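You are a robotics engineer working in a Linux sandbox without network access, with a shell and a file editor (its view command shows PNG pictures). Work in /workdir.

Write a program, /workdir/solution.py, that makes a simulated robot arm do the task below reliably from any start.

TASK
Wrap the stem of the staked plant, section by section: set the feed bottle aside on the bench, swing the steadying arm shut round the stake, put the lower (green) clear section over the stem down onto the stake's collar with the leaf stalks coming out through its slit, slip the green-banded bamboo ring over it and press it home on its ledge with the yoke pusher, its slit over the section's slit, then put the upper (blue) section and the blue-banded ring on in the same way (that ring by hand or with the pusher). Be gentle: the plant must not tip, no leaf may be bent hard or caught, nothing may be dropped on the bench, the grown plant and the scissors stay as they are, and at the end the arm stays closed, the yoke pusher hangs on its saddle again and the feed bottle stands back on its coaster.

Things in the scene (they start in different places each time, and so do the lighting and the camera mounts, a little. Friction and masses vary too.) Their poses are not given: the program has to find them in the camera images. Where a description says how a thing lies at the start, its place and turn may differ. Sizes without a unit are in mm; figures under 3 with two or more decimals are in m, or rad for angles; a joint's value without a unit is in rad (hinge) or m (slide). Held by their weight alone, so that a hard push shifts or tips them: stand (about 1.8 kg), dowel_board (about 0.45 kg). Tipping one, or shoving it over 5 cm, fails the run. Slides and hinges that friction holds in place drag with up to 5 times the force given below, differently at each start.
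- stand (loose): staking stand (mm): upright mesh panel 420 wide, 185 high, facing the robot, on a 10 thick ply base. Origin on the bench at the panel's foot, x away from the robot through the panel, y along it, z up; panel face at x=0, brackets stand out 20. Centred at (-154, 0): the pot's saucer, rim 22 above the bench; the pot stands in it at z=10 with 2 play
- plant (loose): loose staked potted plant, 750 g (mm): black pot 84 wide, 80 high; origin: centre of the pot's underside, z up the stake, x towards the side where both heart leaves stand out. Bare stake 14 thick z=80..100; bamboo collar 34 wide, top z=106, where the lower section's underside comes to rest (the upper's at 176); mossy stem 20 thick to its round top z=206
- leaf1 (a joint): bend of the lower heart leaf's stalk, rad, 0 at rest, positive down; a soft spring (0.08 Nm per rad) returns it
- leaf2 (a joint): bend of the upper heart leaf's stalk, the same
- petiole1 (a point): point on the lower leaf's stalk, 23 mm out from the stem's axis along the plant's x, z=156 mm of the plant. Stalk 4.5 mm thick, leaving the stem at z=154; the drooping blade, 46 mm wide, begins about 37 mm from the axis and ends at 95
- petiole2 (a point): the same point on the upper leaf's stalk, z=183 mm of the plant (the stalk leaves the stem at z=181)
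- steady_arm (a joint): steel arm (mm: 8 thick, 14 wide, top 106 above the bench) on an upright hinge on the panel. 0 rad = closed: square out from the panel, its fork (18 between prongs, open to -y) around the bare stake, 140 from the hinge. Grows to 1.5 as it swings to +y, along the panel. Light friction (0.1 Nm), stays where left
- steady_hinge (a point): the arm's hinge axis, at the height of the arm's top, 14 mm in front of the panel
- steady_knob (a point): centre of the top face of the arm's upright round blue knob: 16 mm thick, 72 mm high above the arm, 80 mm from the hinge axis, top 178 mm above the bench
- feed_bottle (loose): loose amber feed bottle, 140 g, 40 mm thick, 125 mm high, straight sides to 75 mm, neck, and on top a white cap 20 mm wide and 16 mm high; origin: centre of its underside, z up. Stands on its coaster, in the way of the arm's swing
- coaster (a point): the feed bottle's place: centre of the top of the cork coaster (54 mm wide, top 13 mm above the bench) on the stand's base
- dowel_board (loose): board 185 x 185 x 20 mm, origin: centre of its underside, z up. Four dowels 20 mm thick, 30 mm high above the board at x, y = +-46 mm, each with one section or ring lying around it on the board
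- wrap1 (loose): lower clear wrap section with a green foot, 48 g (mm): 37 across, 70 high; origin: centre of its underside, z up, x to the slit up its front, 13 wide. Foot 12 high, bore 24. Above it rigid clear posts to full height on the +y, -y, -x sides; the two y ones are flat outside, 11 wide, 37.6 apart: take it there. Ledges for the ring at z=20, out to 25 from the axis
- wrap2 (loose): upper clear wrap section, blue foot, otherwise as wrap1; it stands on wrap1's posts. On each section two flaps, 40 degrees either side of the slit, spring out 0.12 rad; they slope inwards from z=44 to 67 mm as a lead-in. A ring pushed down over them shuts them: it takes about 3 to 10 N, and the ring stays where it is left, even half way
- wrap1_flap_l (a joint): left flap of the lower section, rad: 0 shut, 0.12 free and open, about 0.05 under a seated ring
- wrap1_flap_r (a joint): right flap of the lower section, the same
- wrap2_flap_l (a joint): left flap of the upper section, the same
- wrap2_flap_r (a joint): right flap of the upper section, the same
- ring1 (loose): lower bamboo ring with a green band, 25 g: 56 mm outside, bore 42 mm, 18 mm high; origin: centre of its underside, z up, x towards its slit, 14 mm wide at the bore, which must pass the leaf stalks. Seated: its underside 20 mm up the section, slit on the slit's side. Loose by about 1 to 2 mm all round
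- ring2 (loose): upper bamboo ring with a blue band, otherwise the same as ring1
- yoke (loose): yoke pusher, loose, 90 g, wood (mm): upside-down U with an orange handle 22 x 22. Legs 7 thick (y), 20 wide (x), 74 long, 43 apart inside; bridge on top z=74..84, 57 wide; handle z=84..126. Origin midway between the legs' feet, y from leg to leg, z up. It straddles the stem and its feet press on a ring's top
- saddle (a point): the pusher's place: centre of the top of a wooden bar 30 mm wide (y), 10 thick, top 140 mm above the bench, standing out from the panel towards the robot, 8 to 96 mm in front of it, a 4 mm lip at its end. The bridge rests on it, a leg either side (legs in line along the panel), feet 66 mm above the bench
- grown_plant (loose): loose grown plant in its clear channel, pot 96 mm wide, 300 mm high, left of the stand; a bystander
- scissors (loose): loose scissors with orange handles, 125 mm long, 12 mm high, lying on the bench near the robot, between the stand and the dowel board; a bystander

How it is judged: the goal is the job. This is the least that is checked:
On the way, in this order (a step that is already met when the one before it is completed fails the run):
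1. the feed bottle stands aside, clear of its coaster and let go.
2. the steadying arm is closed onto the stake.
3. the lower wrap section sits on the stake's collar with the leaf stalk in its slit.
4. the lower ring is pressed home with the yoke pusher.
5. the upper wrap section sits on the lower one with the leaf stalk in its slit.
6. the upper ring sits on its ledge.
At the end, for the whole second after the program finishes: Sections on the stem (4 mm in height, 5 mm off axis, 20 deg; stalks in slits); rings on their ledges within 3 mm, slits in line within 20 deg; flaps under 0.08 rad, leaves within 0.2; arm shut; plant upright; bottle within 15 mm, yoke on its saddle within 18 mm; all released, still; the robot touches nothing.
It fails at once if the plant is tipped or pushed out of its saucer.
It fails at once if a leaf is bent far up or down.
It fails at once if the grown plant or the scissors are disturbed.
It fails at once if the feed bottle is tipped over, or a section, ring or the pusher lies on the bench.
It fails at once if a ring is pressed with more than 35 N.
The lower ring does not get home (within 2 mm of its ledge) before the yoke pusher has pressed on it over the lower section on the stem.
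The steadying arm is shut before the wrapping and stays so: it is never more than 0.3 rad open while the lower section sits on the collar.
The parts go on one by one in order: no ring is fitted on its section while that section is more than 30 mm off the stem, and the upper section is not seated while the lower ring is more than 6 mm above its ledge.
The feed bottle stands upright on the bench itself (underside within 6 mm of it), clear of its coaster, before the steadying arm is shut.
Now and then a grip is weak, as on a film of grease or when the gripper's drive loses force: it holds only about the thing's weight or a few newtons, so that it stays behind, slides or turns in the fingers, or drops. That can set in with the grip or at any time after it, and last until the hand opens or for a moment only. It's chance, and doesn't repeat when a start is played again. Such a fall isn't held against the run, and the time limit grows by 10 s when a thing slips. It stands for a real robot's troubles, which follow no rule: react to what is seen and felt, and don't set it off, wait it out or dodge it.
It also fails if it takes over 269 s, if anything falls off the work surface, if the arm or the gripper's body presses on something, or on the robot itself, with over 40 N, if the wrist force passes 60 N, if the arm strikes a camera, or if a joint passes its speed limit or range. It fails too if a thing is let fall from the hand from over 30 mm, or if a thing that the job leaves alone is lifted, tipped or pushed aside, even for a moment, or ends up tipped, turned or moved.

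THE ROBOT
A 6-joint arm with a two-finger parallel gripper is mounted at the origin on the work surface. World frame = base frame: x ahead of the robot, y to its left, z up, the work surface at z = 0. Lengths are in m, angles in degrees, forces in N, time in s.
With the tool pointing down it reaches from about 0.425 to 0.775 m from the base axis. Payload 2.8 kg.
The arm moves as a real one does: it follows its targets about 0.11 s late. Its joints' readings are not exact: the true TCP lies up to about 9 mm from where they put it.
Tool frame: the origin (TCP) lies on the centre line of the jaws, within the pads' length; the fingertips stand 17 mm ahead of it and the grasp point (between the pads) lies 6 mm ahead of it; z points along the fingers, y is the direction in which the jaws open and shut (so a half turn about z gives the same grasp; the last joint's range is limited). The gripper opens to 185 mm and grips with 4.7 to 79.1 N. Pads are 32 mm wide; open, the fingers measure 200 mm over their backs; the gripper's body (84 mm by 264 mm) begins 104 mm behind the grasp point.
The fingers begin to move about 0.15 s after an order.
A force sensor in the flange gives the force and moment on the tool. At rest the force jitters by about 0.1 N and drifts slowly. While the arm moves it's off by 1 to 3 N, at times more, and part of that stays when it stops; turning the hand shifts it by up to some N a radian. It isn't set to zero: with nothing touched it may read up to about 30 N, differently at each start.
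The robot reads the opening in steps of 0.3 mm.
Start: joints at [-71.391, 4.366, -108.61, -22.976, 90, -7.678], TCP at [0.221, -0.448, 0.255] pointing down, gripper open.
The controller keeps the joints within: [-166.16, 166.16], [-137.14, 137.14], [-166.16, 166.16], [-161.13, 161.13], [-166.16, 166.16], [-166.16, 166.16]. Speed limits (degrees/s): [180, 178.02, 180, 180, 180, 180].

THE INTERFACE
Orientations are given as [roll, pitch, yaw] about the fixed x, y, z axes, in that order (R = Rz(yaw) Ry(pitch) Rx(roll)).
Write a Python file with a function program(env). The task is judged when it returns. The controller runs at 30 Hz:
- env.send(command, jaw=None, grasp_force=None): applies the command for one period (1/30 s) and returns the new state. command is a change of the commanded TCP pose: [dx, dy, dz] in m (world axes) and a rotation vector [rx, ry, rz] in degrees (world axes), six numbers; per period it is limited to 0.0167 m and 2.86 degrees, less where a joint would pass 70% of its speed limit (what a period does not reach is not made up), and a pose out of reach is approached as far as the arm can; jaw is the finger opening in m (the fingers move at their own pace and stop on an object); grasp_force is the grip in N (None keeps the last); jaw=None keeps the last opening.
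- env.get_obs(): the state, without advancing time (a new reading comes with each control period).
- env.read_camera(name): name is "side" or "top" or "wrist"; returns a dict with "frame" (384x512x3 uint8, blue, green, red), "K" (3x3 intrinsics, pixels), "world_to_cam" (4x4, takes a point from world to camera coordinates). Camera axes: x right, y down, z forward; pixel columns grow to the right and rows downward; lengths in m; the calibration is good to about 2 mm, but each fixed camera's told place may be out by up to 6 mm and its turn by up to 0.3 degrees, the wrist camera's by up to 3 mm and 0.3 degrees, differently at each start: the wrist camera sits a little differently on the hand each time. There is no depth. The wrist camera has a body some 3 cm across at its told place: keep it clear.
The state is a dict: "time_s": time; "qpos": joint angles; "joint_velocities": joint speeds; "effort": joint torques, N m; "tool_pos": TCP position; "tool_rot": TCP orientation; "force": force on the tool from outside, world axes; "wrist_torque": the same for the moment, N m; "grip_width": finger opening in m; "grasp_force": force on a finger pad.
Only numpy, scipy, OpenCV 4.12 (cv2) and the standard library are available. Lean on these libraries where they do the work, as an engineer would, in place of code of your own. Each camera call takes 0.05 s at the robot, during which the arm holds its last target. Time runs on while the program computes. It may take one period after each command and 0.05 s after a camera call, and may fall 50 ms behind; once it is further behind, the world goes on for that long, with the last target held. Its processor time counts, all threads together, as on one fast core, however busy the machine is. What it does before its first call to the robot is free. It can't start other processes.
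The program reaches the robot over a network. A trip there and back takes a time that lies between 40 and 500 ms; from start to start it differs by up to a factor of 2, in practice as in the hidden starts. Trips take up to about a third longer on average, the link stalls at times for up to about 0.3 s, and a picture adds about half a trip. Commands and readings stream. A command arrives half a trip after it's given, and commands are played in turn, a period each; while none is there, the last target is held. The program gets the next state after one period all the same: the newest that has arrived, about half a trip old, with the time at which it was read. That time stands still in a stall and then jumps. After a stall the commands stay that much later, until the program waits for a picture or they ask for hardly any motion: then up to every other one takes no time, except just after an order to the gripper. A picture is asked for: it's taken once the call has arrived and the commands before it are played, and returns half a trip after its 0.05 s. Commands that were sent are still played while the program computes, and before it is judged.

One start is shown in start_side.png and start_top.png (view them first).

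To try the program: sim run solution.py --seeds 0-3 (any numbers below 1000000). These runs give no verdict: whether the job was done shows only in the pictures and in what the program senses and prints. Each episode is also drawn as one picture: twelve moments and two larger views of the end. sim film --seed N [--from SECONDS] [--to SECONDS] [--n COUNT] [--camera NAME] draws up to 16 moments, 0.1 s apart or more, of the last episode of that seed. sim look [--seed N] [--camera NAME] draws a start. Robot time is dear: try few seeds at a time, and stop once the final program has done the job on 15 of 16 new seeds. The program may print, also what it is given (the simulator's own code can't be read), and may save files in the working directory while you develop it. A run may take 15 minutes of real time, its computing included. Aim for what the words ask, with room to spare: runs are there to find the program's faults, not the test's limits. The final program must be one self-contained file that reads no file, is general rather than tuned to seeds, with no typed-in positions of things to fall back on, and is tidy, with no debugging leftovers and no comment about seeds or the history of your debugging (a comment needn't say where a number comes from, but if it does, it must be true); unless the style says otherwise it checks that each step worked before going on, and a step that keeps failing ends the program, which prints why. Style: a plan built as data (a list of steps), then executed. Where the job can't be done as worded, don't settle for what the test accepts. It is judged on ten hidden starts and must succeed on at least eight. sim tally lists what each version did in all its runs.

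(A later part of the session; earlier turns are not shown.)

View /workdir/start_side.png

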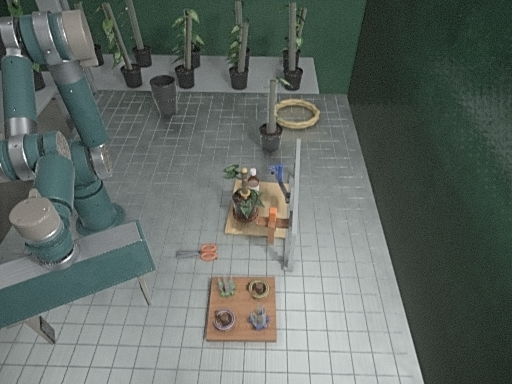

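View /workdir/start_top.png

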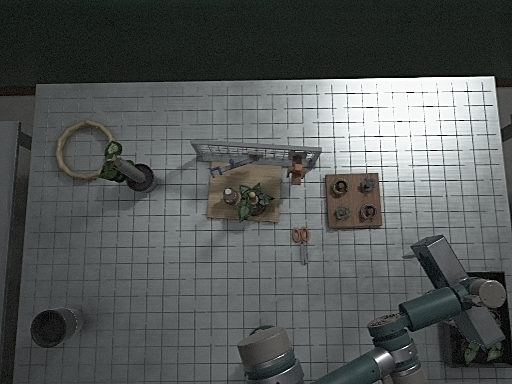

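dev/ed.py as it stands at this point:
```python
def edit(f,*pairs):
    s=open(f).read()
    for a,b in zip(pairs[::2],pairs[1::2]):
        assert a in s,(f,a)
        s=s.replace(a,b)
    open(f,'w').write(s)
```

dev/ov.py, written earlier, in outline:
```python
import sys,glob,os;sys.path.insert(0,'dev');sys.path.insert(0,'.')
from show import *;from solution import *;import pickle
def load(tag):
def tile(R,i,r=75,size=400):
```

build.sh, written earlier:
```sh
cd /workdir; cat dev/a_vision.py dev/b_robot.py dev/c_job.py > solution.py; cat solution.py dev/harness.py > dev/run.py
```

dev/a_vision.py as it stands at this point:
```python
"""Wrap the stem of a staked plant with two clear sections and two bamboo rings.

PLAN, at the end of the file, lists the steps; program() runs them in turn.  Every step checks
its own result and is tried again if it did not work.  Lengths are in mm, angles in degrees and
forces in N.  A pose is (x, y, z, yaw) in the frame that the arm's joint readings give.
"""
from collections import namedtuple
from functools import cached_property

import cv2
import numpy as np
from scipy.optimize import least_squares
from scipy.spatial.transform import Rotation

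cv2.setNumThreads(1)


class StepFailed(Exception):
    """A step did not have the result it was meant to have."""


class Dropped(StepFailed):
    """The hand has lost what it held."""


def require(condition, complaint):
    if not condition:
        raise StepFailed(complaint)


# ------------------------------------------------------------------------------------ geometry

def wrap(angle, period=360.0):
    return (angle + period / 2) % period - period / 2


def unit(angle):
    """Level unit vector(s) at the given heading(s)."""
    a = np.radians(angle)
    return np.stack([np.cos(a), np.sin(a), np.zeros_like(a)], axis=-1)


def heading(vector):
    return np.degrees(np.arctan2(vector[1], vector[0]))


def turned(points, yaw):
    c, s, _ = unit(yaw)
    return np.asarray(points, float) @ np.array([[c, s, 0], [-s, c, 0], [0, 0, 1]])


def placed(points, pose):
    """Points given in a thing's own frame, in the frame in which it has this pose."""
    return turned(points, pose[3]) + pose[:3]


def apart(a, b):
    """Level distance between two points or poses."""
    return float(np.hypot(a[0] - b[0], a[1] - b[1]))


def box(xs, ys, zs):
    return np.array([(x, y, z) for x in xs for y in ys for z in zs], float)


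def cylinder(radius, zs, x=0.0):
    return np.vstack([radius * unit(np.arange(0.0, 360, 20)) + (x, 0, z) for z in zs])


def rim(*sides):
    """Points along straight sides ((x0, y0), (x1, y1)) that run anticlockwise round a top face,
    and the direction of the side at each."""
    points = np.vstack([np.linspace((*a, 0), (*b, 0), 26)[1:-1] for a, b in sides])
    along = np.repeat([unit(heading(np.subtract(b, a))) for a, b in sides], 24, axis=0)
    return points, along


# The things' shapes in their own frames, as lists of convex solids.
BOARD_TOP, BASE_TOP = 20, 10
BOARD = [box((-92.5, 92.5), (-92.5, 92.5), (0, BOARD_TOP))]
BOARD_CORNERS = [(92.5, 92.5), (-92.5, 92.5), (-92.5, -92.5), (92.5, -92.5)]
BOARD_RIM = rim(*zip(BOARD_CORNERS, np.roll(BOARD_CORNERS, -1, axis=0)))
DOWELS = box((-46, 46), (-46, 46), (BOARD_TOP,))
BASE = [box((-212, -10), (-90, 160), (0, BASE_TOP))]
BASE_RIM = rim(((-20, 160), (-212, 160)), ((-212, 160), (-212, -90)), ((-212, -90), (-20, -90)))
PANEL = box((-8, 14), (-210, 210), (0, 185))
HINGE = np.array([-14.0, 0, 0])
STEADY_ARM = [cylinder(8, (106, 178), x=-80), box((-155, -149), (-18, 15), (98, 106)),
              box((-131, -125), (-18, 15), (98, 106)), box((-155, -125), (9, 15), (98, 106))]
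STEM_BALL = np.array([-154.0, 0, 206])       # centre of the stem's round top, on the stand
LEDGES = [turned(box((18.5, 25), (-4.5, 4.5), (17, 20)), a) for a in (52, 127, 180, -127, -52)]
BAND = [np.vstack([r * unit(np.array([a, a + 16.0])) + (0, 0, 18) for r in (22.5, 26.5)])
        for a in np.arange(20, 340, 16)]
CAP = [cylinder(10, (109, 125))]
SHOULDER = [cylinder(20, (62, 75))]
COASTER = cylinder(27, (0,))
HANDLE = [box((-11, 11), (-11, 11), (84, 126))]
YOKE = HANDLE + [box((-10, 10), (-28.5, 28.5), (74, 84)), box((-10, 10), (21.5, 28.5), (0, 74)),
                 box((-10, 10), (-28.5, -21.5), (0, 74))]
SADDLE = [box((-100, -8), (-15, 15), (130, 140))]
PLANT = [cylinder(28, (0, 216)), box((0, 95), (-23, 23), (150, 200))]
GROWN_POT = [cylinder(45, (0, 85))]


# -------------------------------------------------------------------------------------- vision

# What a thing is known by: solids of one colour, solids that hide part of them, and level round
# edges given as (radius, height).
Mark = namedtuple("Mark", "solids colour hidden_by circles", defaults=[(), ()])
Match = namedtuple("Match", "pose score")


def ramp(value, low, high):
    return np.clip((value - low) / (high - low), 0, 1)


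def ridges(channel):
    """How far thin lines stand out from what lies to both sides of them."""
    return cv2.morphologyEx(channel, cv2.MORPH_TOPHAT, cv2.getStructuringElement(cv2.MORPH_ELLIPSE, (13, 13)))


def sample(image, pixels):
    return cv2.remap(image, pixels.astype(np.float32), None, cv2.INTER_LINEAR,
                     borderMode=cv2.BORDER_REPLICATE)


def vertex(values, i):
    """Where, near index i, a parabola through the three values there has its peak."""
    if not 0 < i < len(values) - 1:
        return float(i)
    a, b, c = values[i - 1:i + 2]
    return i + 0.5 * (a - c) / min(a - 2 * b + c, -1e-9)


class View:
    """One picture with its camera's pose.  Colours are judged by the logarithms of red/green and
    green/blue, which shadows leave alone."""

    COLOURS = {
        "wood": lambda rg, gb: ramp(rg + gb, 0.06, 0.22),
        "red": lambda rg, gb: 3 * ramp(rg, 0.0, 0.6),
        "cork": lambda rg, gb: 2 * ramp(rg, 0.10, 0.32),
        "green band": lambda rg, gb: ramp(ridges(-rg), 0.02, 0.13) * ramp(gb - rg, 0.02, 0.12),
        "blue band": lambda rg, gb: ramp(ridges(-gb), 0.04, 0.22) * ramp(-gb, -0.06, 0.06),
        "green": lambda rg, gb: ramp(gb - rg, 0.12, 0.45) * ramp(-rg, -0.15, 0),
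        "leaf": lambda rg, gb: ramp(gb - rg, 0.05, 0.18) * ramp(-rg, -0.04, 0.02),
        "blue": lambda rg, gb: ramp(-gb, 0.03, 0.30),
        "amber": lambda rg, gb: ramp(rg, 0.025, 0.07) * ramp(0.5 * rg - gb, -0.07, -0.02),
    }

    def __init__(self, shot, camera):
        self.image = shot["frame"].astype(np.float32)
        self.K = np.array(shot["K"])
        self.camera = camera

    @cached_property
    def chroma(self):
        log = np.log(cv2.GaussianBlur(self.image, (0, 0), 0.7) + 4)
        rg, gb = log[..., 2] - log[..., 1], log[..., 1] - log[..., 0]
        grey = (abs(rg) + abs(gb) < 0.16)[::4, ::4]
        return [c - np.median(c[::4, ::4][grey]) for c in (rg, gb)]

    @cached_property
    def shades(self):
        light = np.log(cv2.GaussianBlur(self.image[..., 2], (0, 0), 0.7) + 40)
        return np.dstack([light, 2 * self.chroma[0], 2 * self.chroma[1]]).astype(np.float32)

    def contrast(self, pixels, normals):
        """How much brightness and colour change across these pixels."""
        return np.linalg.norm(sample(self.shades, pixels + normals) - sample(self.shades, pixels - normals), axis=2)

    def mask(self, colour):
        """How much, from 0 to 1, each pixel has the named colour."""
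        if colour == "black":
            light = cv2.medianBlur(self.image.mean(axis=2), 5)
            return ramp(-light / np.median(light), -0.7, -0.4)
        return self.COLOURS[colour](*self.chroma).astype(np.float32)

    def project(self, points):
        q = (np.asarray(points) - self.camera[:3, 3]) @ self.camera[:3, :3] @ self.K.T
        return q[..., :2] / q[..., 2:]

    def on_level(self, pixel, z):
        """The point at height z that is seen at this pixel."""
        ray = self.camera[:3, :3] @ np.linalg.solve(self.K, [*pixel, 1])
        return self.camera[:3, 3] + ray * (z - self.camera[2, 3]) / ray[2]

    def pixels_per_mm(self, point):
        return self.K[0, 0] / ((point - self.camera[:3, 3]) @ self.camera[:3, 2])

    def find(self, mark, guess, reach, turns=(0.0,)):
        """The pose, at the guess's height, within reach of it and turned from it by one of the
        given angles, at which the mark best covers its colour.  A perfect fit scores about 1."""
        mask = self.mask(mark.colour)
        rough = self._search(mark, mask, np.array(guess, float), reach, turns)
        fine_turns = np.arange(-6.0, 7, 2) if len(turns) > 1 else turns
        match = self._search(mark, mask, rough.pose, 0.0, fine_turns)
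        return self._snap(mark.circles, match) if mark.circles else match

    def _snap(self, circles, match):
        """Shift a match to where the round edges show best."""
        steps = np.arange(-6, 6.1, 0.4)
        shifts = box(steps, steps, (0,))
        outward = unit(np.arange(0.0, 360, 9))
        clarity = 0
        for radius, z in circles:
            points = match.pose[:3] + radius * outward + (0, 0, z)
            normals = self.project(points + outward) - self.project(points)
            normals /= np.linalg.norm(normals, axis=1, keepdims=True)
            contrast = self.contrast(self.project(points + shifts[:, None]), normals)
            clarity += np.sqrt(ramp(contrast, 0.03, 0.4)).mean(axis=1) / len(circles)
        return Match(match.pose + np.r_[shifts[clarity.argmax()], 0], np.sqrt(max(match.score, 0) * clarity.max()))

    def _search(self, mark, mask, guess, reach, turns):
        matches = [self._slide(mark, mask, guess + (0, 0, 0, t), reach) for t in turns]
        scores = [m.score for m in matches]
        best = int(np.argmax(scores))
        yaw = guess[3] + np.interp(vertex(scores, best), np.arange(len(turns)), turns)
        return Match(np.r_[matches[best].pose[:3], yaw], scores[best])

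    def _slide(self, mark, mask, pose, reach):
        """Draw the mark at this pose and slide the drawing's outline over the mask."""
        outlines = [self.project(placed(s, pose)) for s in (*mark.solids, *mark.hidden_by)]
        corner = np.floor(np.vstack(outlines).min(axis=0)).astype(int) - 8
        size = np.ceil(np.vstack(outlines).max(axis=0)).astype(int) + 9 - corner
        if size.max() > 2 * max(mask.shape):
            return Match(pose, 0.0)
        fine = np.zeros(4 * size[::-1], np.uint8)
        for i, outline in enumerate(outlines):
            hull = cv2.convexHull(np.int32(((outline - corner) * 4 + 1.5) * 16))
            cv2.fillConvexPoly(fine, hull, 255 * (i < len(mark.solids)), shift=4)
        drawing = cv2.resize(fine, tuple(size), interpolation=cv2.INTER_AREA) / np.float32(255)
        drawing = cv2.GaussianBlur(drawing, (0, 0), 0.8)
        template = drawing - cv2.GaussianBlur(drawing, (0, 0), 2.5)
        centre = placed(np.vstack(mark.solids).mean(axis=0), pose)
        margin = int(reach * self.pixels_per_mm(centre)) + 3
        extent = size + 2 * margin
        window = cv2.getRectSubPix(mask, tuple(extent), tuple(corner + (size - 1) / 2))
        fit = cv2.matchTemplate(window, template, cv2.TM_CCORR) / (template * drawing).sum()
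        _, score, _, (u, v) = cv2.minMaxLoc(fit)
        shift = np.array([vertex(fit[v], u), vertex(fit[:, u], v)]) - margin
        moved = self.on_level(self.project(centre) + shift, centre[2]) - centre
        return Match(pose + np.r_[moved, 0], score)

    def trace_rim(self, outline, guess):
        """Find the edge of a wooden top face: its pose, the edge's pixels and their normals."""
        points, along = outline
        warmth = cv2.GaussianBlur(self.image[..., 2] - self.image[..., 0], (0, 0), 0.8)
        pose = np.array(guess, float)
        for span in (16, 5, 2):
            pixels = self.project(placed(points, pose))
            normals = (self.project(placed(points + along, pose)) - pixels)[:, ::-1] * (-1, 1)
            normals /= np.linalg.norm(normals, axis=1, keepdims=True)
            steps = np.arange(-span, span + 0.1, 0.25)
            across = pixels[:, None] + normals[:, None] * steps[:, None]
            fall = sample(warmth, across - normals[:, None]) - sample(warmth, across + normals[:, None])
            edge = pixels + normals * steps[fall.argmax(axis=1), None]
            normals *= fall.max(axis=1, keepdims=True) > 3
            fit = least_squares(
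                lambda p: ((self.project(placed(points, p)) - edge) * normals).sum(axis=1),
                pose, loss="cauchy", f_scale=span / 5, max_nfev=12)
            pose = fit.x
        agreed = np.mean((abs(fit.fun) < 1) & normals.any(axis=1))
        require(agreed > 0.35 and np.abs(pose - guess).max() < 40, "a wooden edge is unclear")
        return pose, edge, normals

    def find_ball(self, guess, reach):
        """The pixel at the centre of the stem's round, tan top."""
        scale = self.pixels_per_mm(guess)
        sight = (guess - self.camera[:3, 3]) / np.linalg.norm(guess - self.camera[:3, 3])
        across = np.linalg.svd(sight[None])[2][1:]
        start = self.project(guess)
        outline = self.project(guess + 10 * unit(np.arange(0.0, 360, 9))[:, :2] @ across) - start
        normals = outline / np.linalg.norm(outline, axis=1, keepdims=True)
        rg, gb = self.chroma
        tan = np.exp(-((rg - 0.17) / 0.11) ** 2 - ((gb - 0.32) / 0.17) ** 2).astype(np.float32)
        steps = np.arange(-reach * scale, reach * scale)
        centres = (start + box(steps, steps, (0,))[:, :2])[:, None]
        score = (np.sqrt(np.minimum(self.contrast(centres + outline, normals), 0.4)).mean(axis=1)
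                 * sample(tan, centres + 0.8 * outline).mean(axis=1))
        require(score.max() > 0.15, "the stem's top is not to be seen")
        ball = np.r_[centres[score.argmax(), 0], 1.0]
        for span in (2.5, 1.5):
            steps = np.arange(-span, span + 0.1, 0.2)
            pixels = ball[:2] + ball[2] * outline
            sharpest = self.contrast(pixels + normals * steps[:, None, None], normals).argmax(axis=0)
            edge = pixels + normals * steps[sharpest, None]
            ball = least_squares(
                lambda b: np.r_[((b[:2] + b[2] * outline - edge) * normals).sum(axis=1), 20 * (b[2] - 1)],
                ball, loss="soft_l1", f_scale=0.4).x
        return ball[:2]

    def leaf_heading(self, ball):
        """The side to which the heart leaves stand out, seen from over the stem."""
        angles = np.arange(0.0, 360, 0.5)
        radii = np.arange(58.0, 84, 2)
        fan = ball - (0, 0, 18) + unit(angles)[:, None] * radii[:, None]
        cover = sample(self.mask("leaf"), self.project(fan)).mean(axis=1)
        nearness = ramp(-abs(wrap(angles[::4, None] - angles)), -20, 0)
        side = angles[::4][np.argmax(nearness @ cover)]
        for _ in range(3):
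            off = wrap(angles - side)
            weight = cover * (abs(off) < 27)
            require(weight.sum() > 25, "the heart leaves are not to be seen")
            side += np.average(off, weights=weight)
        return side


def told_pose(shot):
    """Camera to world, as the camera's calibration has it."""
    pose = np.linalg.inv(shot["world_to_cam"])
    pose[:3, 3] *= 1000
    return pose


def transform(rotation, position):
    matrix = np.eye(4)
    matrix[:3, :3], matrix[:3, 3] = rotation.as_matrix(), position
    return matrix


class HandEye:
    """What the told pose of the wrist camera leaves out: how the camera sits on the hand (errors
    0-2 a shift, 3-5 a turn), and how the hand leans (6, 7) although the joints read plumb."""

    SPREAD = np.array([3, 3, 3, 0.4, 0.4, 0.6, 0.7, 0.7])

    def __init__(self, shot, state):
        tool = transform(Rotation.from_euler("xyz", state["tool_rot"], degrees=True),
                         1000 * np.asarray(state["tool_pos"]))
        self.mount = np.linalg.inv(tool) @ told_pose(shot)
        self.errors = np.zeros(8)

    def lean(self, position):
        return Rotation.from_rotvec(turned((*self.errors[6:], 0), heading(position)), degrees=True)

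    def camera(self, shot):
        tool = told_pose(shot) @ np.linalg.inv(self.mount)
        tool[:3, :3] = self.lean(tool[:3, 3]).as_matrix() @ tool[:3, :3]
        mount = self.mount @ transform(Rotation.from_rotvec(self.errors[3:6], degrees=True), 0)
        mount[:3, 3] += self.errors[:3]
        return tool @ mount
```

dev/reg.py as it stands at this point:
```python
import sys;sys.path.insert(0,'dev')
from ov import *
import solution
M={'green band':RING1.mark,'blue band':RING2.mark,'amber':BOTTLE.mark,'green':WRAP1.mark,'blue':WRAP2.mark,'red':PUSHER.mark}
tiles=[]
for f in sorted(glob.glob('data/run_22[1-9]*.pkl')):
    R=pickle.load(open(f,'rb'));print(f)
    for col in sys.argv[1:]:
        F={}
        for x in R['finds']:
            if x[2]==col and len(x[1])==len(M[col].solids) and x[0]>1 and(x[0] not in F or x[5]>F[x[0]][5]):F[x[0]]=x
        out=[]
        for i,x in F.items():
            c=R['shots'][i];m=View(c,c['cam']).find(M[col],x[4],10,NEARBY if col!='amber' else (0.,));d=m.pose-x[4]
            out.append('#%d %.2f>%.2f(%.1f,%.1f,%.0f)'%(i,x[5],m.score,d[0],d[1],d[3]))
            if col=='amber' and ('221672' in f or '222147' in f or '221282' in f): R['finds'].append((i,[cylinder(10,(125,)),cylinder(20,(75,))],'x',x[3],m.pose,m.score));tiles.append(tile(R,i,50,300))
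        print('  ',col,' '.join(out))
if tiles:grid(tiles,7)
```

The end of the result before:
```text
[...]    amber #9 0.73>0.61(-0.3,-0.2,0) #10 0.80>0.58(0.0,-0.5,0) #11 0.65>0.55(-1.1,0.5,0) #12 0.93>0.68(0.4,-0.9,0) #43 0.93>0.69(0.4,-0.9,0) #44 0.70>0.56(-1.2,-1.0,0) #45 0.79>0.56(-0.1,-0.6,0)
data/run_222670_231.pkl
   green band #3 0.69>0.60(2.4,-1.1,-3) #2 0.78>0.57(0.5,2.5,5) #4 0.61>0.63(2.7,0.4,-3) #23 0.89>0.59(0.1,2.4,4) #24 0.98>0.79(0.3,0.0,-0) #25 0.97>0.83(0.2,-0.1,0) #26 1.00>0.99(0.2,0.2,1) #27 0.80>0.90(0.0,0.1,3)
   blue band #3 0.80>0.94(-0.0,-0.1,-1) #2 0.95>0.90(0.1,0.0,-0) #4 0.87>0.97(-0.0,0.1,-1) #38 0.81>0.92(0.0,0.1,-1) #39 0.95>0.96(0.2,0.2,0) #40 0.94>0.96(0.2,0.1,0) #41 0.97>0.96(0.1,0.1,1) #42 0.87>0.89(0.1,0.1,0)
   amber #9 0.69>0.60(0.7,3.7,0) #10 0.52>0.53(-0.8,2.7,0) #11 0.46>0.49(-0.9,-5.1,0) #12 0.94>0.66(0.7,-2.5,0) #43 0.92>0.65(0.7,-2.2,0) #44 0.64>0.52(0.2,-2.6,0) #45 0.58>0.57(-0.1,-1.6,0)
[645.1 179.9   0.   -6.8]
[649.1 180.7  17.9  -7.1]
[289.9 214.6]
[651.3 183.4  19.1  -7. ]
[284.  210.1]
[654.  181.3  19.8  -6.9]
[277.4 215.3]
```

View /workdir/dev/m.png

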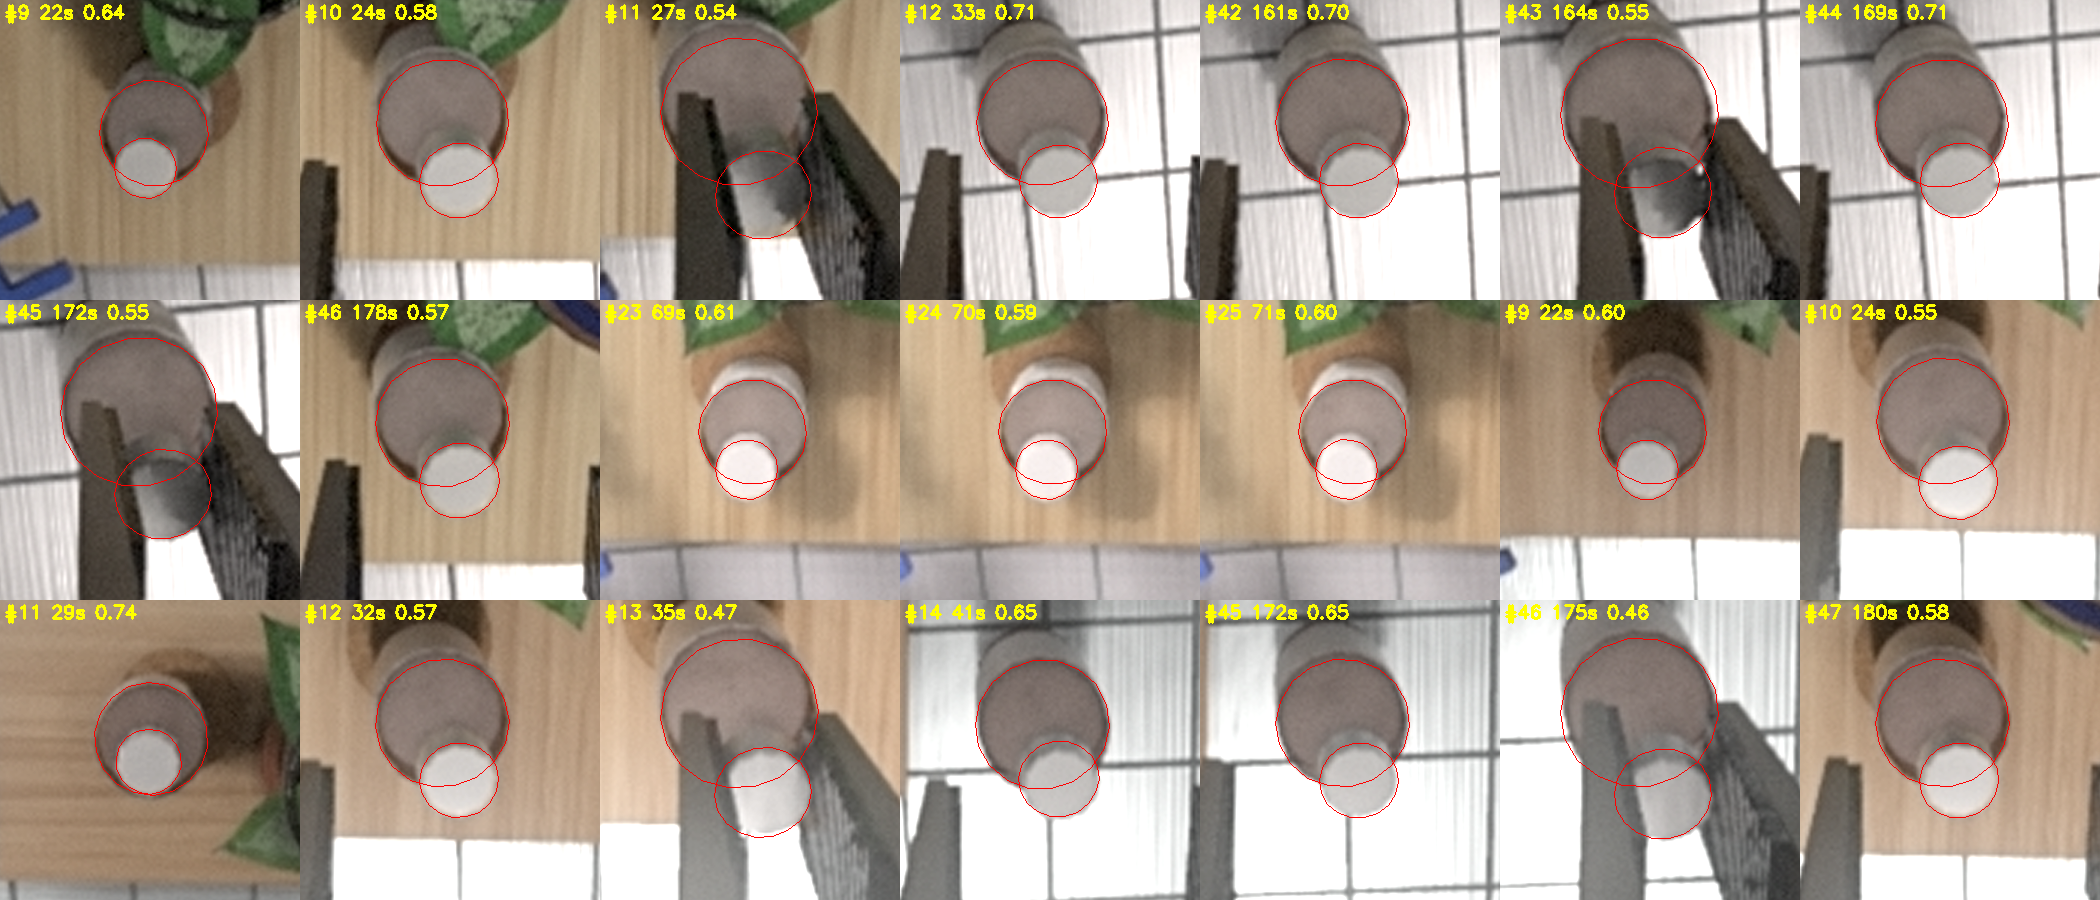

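```bash
cd /workdir; python3 - <<'E'
import sys;sys.path.insert(0,'dev')
from ed import edit
edit('dev/a_vision.py','''        return self._snap(mark.circles, match) if mark.circles else match

    def _snap(self, circles, match):''','''        if not mark.circles:
            return match
        return self._snap(mark.circles, match if reach > 6 else match._replace(pose=guess), min(reach, 6))

    def _snap(self, circles, match, reach):''','np.arange(-6, 6.1, 0.4)','np.arange(-reach, reach + 0.1, 0.4)')
E
sh dev/build.sh; cat > dev/reg2.py <<'E'
import sys;sys.path.insert(0,'dev')
from ov import *
def dark(v):
    red=np.log(cv2.GaussianBlur(v.image[...,2],(0,0),.6)+4);return ramp(cv2.morphologyEx(red,cv2.MORPH_BLACKHAT,cv2.getStructuringElement(2,(11,11))),.08,.35)
VAR={'old':lambda v,rg,gb:dark(v)*ramp(gb-rg,.06,.2)*ramp(-rg,-.16,-.06),
'chroma':lambda v,rg,gb:ramp(-rg,-.06,.04)*ramp(gb-rg,.05,.15),
'chr2':lambda v,rg,gb:ramp(-rg,-.08,.10)*ramp(gb-rg,.05,.15)*ramp(ridges(-rg),.02,.08),
'mix':lambda v,rg,gb:ramp(ridges(-rg-.3*v.shades[...,0]),.04,.2)*ramp(-rg,-.09,.02)*ramp(gb-rg,.05,.15)}
om=View.mask
View.mask=lambda s,c:VAR[c](s,*s.chroma).astype(np.float32) if c in VAR else om(s,c)
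st={k:[] for k in list(VAR)+['blue band']}
for f in sorted(glob.glob('data/run_22[1-9]*.pkl')):
    R=pickle.load(open(f,'rb'));print(f);V={}
    ii=sorted({x[0] for x in R['finds'] if x[2]=='blue band'})[:3];dow=[x[3] for x in R['finds'] if x[2]=='blue band'][:4]
    E=np.array(eval([l for l in R['log'] if 'calibrate' in l][0].split('calibrate')[1].split('board')[0]));vs=[View(R['shots'][i],R['shots'][i]['cam']) for i in ii]
    for k in st:
        mk=Mark(BAND,k);d=max(dow,key=lambda d:vs[0].find(mk,d,10,np.arange(0.,360,40)).score);ms=[v.find(mk,d,10,ALL_ROUND) for v in vs];P=np.array([m.pose for m in ms]);P[:,3]=wrap(P[:,3]-P[0,3])
        st[k].append([np.ptp(P[:,:2],axis=0).max(),np.ptp(P[:,3]),min(m.score for m in ms)])
    out=[];seen=set()
    for x in R['finds']:
        T={'green band':RING1,'blue band':RING2,'amber':BOTTLE,'green':WRAP1,'blue':WRAP2,'red':PUSHER}.get(x[2]);c=R['shots'][x[0]]
        if T is None or x[0]<9 or x[0] in seen or len(x[1])!=len(T.mark.solids):continue
        seen.add(x[0]);o=[t for t in R['ticks'] if t[0]['time_s']<=c['t']][-1][0]
        if abs(o['grip_width']*1e3-T.width)>3: prev=x;continue
        v=View(c,c['cam']);pose=x[3].copy();mk=T.mark._replace(colour='mix') if T is RING1 else T.mark
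        if T is BOTTLE: pc=R['shots'][prev[0]];pose+=View(pc,pc['cam']).find(mk,prev[3],12).pose-prev[4]
        s=best(v.find(mk,pose-(0,0,z,0),1) for z in np.arange(0.,25,3));ce=np.vstack(mk.solids).mean(0);l,lo=v.project(placed([ce,ce-(0,0,10)],pose));tr=(lo-l)/10
        out.append('%s#%d %.1f'%(x[2][0]+x[2][-1],x[0],(v.project(placed(ce,s.pose))-l)@tr/(tr@tr)))
    print('   ',' | '.join(out))
np.set_printoptions(precision=2)
for k in st: print(k);print(np.array(st[k]).T)
E
python3 dev/reg2.py
```

```text
data/run_221003_581.pkl
    ar#11 12.3 | gn#18 0.7 | gn#19 -0.2 | gn#20 1.8 | gn#21 1.3 | gn#22 0.4
data/run_221006_4.pkl
    ar#11 15.2 | gn#18 0.1 | gn#19 6.8 | gn#21 -0.3 | gn#22 1.0 | gn#23 1.3 | gn#24 -0.4
data/run_221268_77.pkl
    ar#11 16.2 | gn#18 2.4 | gn#19 0.3 | gn#20 1.2 | gd#23 -0.3 | gd#24 -0.8 | gd#25 -0.6 | rd#29 -0.4 | be#33 1.6 | be#34 0.9 | be#35 1.5 | bd#38 0.2 | bd#39 0.1 | bd#40 -0.7 | ar#43 -1.9
data/run_221282_172.pkl
    ar#11 17.1 | gn#18 2.4 | gn#19 0.0 | gn#20 0.6 | gd#23 -0.6 | gd#24 -0.8 | gd#25 1.0 | rd#29 1.5 | be#33 2.7 | be#34 1.2 | be#35 3.2 | bd#38 2.1 | bd#39 0.3 | bd#40 -0.2 | ar#43 9.3 | ar#45 12.8
data/run_221672_277.pkl
    
data/run_221861_165.pkl
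    
data/run_222147_163.pkl
    ar#13 -0.6 | gn#21 2.0 | gn#22 0.9 | gn#23 0.3 | gd#26 1.3 | gd#27 -0.1 | gd#28 5.0 | rd#32 1.2 | be#36 1.4 | be#37 0.9 | be#38 1.5 | bd#41 1.7 | bd#42 0.7 | bd#43 5.9 | ar#46 12.0
data/run_222154_4.pkl
    ar#11 12.4 | gn#19 -0.3 | gn#20 -0.7 | gn#21 0.9 | gd#25 2.1 | gd#26 0.4 | gd#27 0.2 | rd#31 3.6 | be#35 1.6 | be#36 0.4 | be#37 0.9 | bd#40 0.6 | bd#41 -0.9 | bd#42 -0.1 | ar#45 6.2
data/run_222156_581.pkl
    ar#11 12.3 | gn#19 2.3 | gn#20 7.5 | gn#22 1.0 | gn#23 0.2 | gn#24 2.1 | gd#27 0.2 | gd#28 -0.5 | gd#29 -0.6 | rd#33 -1.8 | be#37 4.1 | be#38 2.1 | be#39 1.7 | bd#42 1.1 | bd#43 0.1 | bd#44 -0.4 | ar#47 9.4
data/run_222472_326.pkl
    ar#11 -0.7 | gn#19 1.4 | gn#20 1.4 | gn#21 1.7 | gd#24 1.1 | gd#25 1.2 | gd#26 3.6 | rd#30 0.2 | be#34 1.7 | be#36 1.4 | be#37 0.5 | be#38 1.3 | bd#41 1.2 | bd#42 -0.7 | bd#43 -0.9 | ar#46 -0.8
data/run_222658_454.pkl
    ar#11 -3.3 | gn#19 2.3 | gn#20 -0.1 | gn#21 2.4 | gd#24 1.8 | gd#25 0.1 | gd#26 -0.6 | rd#30 0.6 | be#34 1.3 | be#35 0.8 | be#36 2.5 | bd#39 2.1 | bd#40 0.1 | bd#41 -0.3 | ar#44 2.7
data/run_222670_231.pkl
    ar#11 11.9 | gn#19 1.5 | gn#20 1.3 | gn#21 2.5 | gd#24 1.6 | gd#25 0.3 | gd#26 -0.2 | rd#30 3.7 | be#34 3.5 | be#35 1.5 | be#36 1.2 | bd#39 0.8 | bd#40 0.1 | bd#41 -0.1 | ar#44 6.0
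old
[[ 0.81  0.96  0.73  0.86  1.01  0.96  0.91  0.94  0.84  1.12  1.1   0.93]
 [ 2.   15.14  3.1   2.16  0.45  1.93  2.71 13.96  3.42 49.42  3.21  1.26]
 [ 0.81  0.49  0.51  0.65  0.64  0.58  0.79  0.49  0.81  0.22  0.59  0.61]]
chroma
[[0.82 1.06 0.95 0.84 0.85 0.74 0.93 1.11 0.87 0.78 1.04 0.74]
 [1.53 3.63 5.38 2.68 2.01 2.04 6.72 3.89 0.41 0.52 4.25 2.53]
 [1.02 0.48 0.92 1.08 1.05 1.02 0.87 0.48 1.02 1.01 0.92 1.07]]
chr2
[[0.81 1.04 0.91 0.83 0.86 0.76 0.91 1.09 0.85 0.79 1.02 0.72]
 [1.32 5.54 1.41 1.83 2.81 1.39 2.74 1.   2.94 0.72 1.18 4.78]
 [0.8  0.39 0.66 0.88 0.88 0.77 0.62 0.39 0.8  0.76 0.66 0.87]]
mix
[[0.92 1.02 0.99 0.85 0.95 0.81 0.99 1.06 0.97 0.86 1.06 0.77]
 [1.94 4.26 1.6  0.48 0.74 1.46 3.05 4.08 1.31 0.32 0.9  2.67]
 [1.07 0.57 1.04 1.08 1.07 1.04 1.01 0.57 1.08 0.79 1.04 1.1 ]]
blue band
[[1.01 1.09 0.88 1.13 0.93 0.99 0.95 1.23 1.04 1.21 1.29 0.97]
 [1.59 0.66 1.5  0.85 0.61 0.99 0.61 1.15 2.   2.1  1.42 0.21]
 [0.94 0.99 0.93 0.87 0.87 0.74 0.98 0.99 0.95 0.96 0.93 0.9 ]]
```

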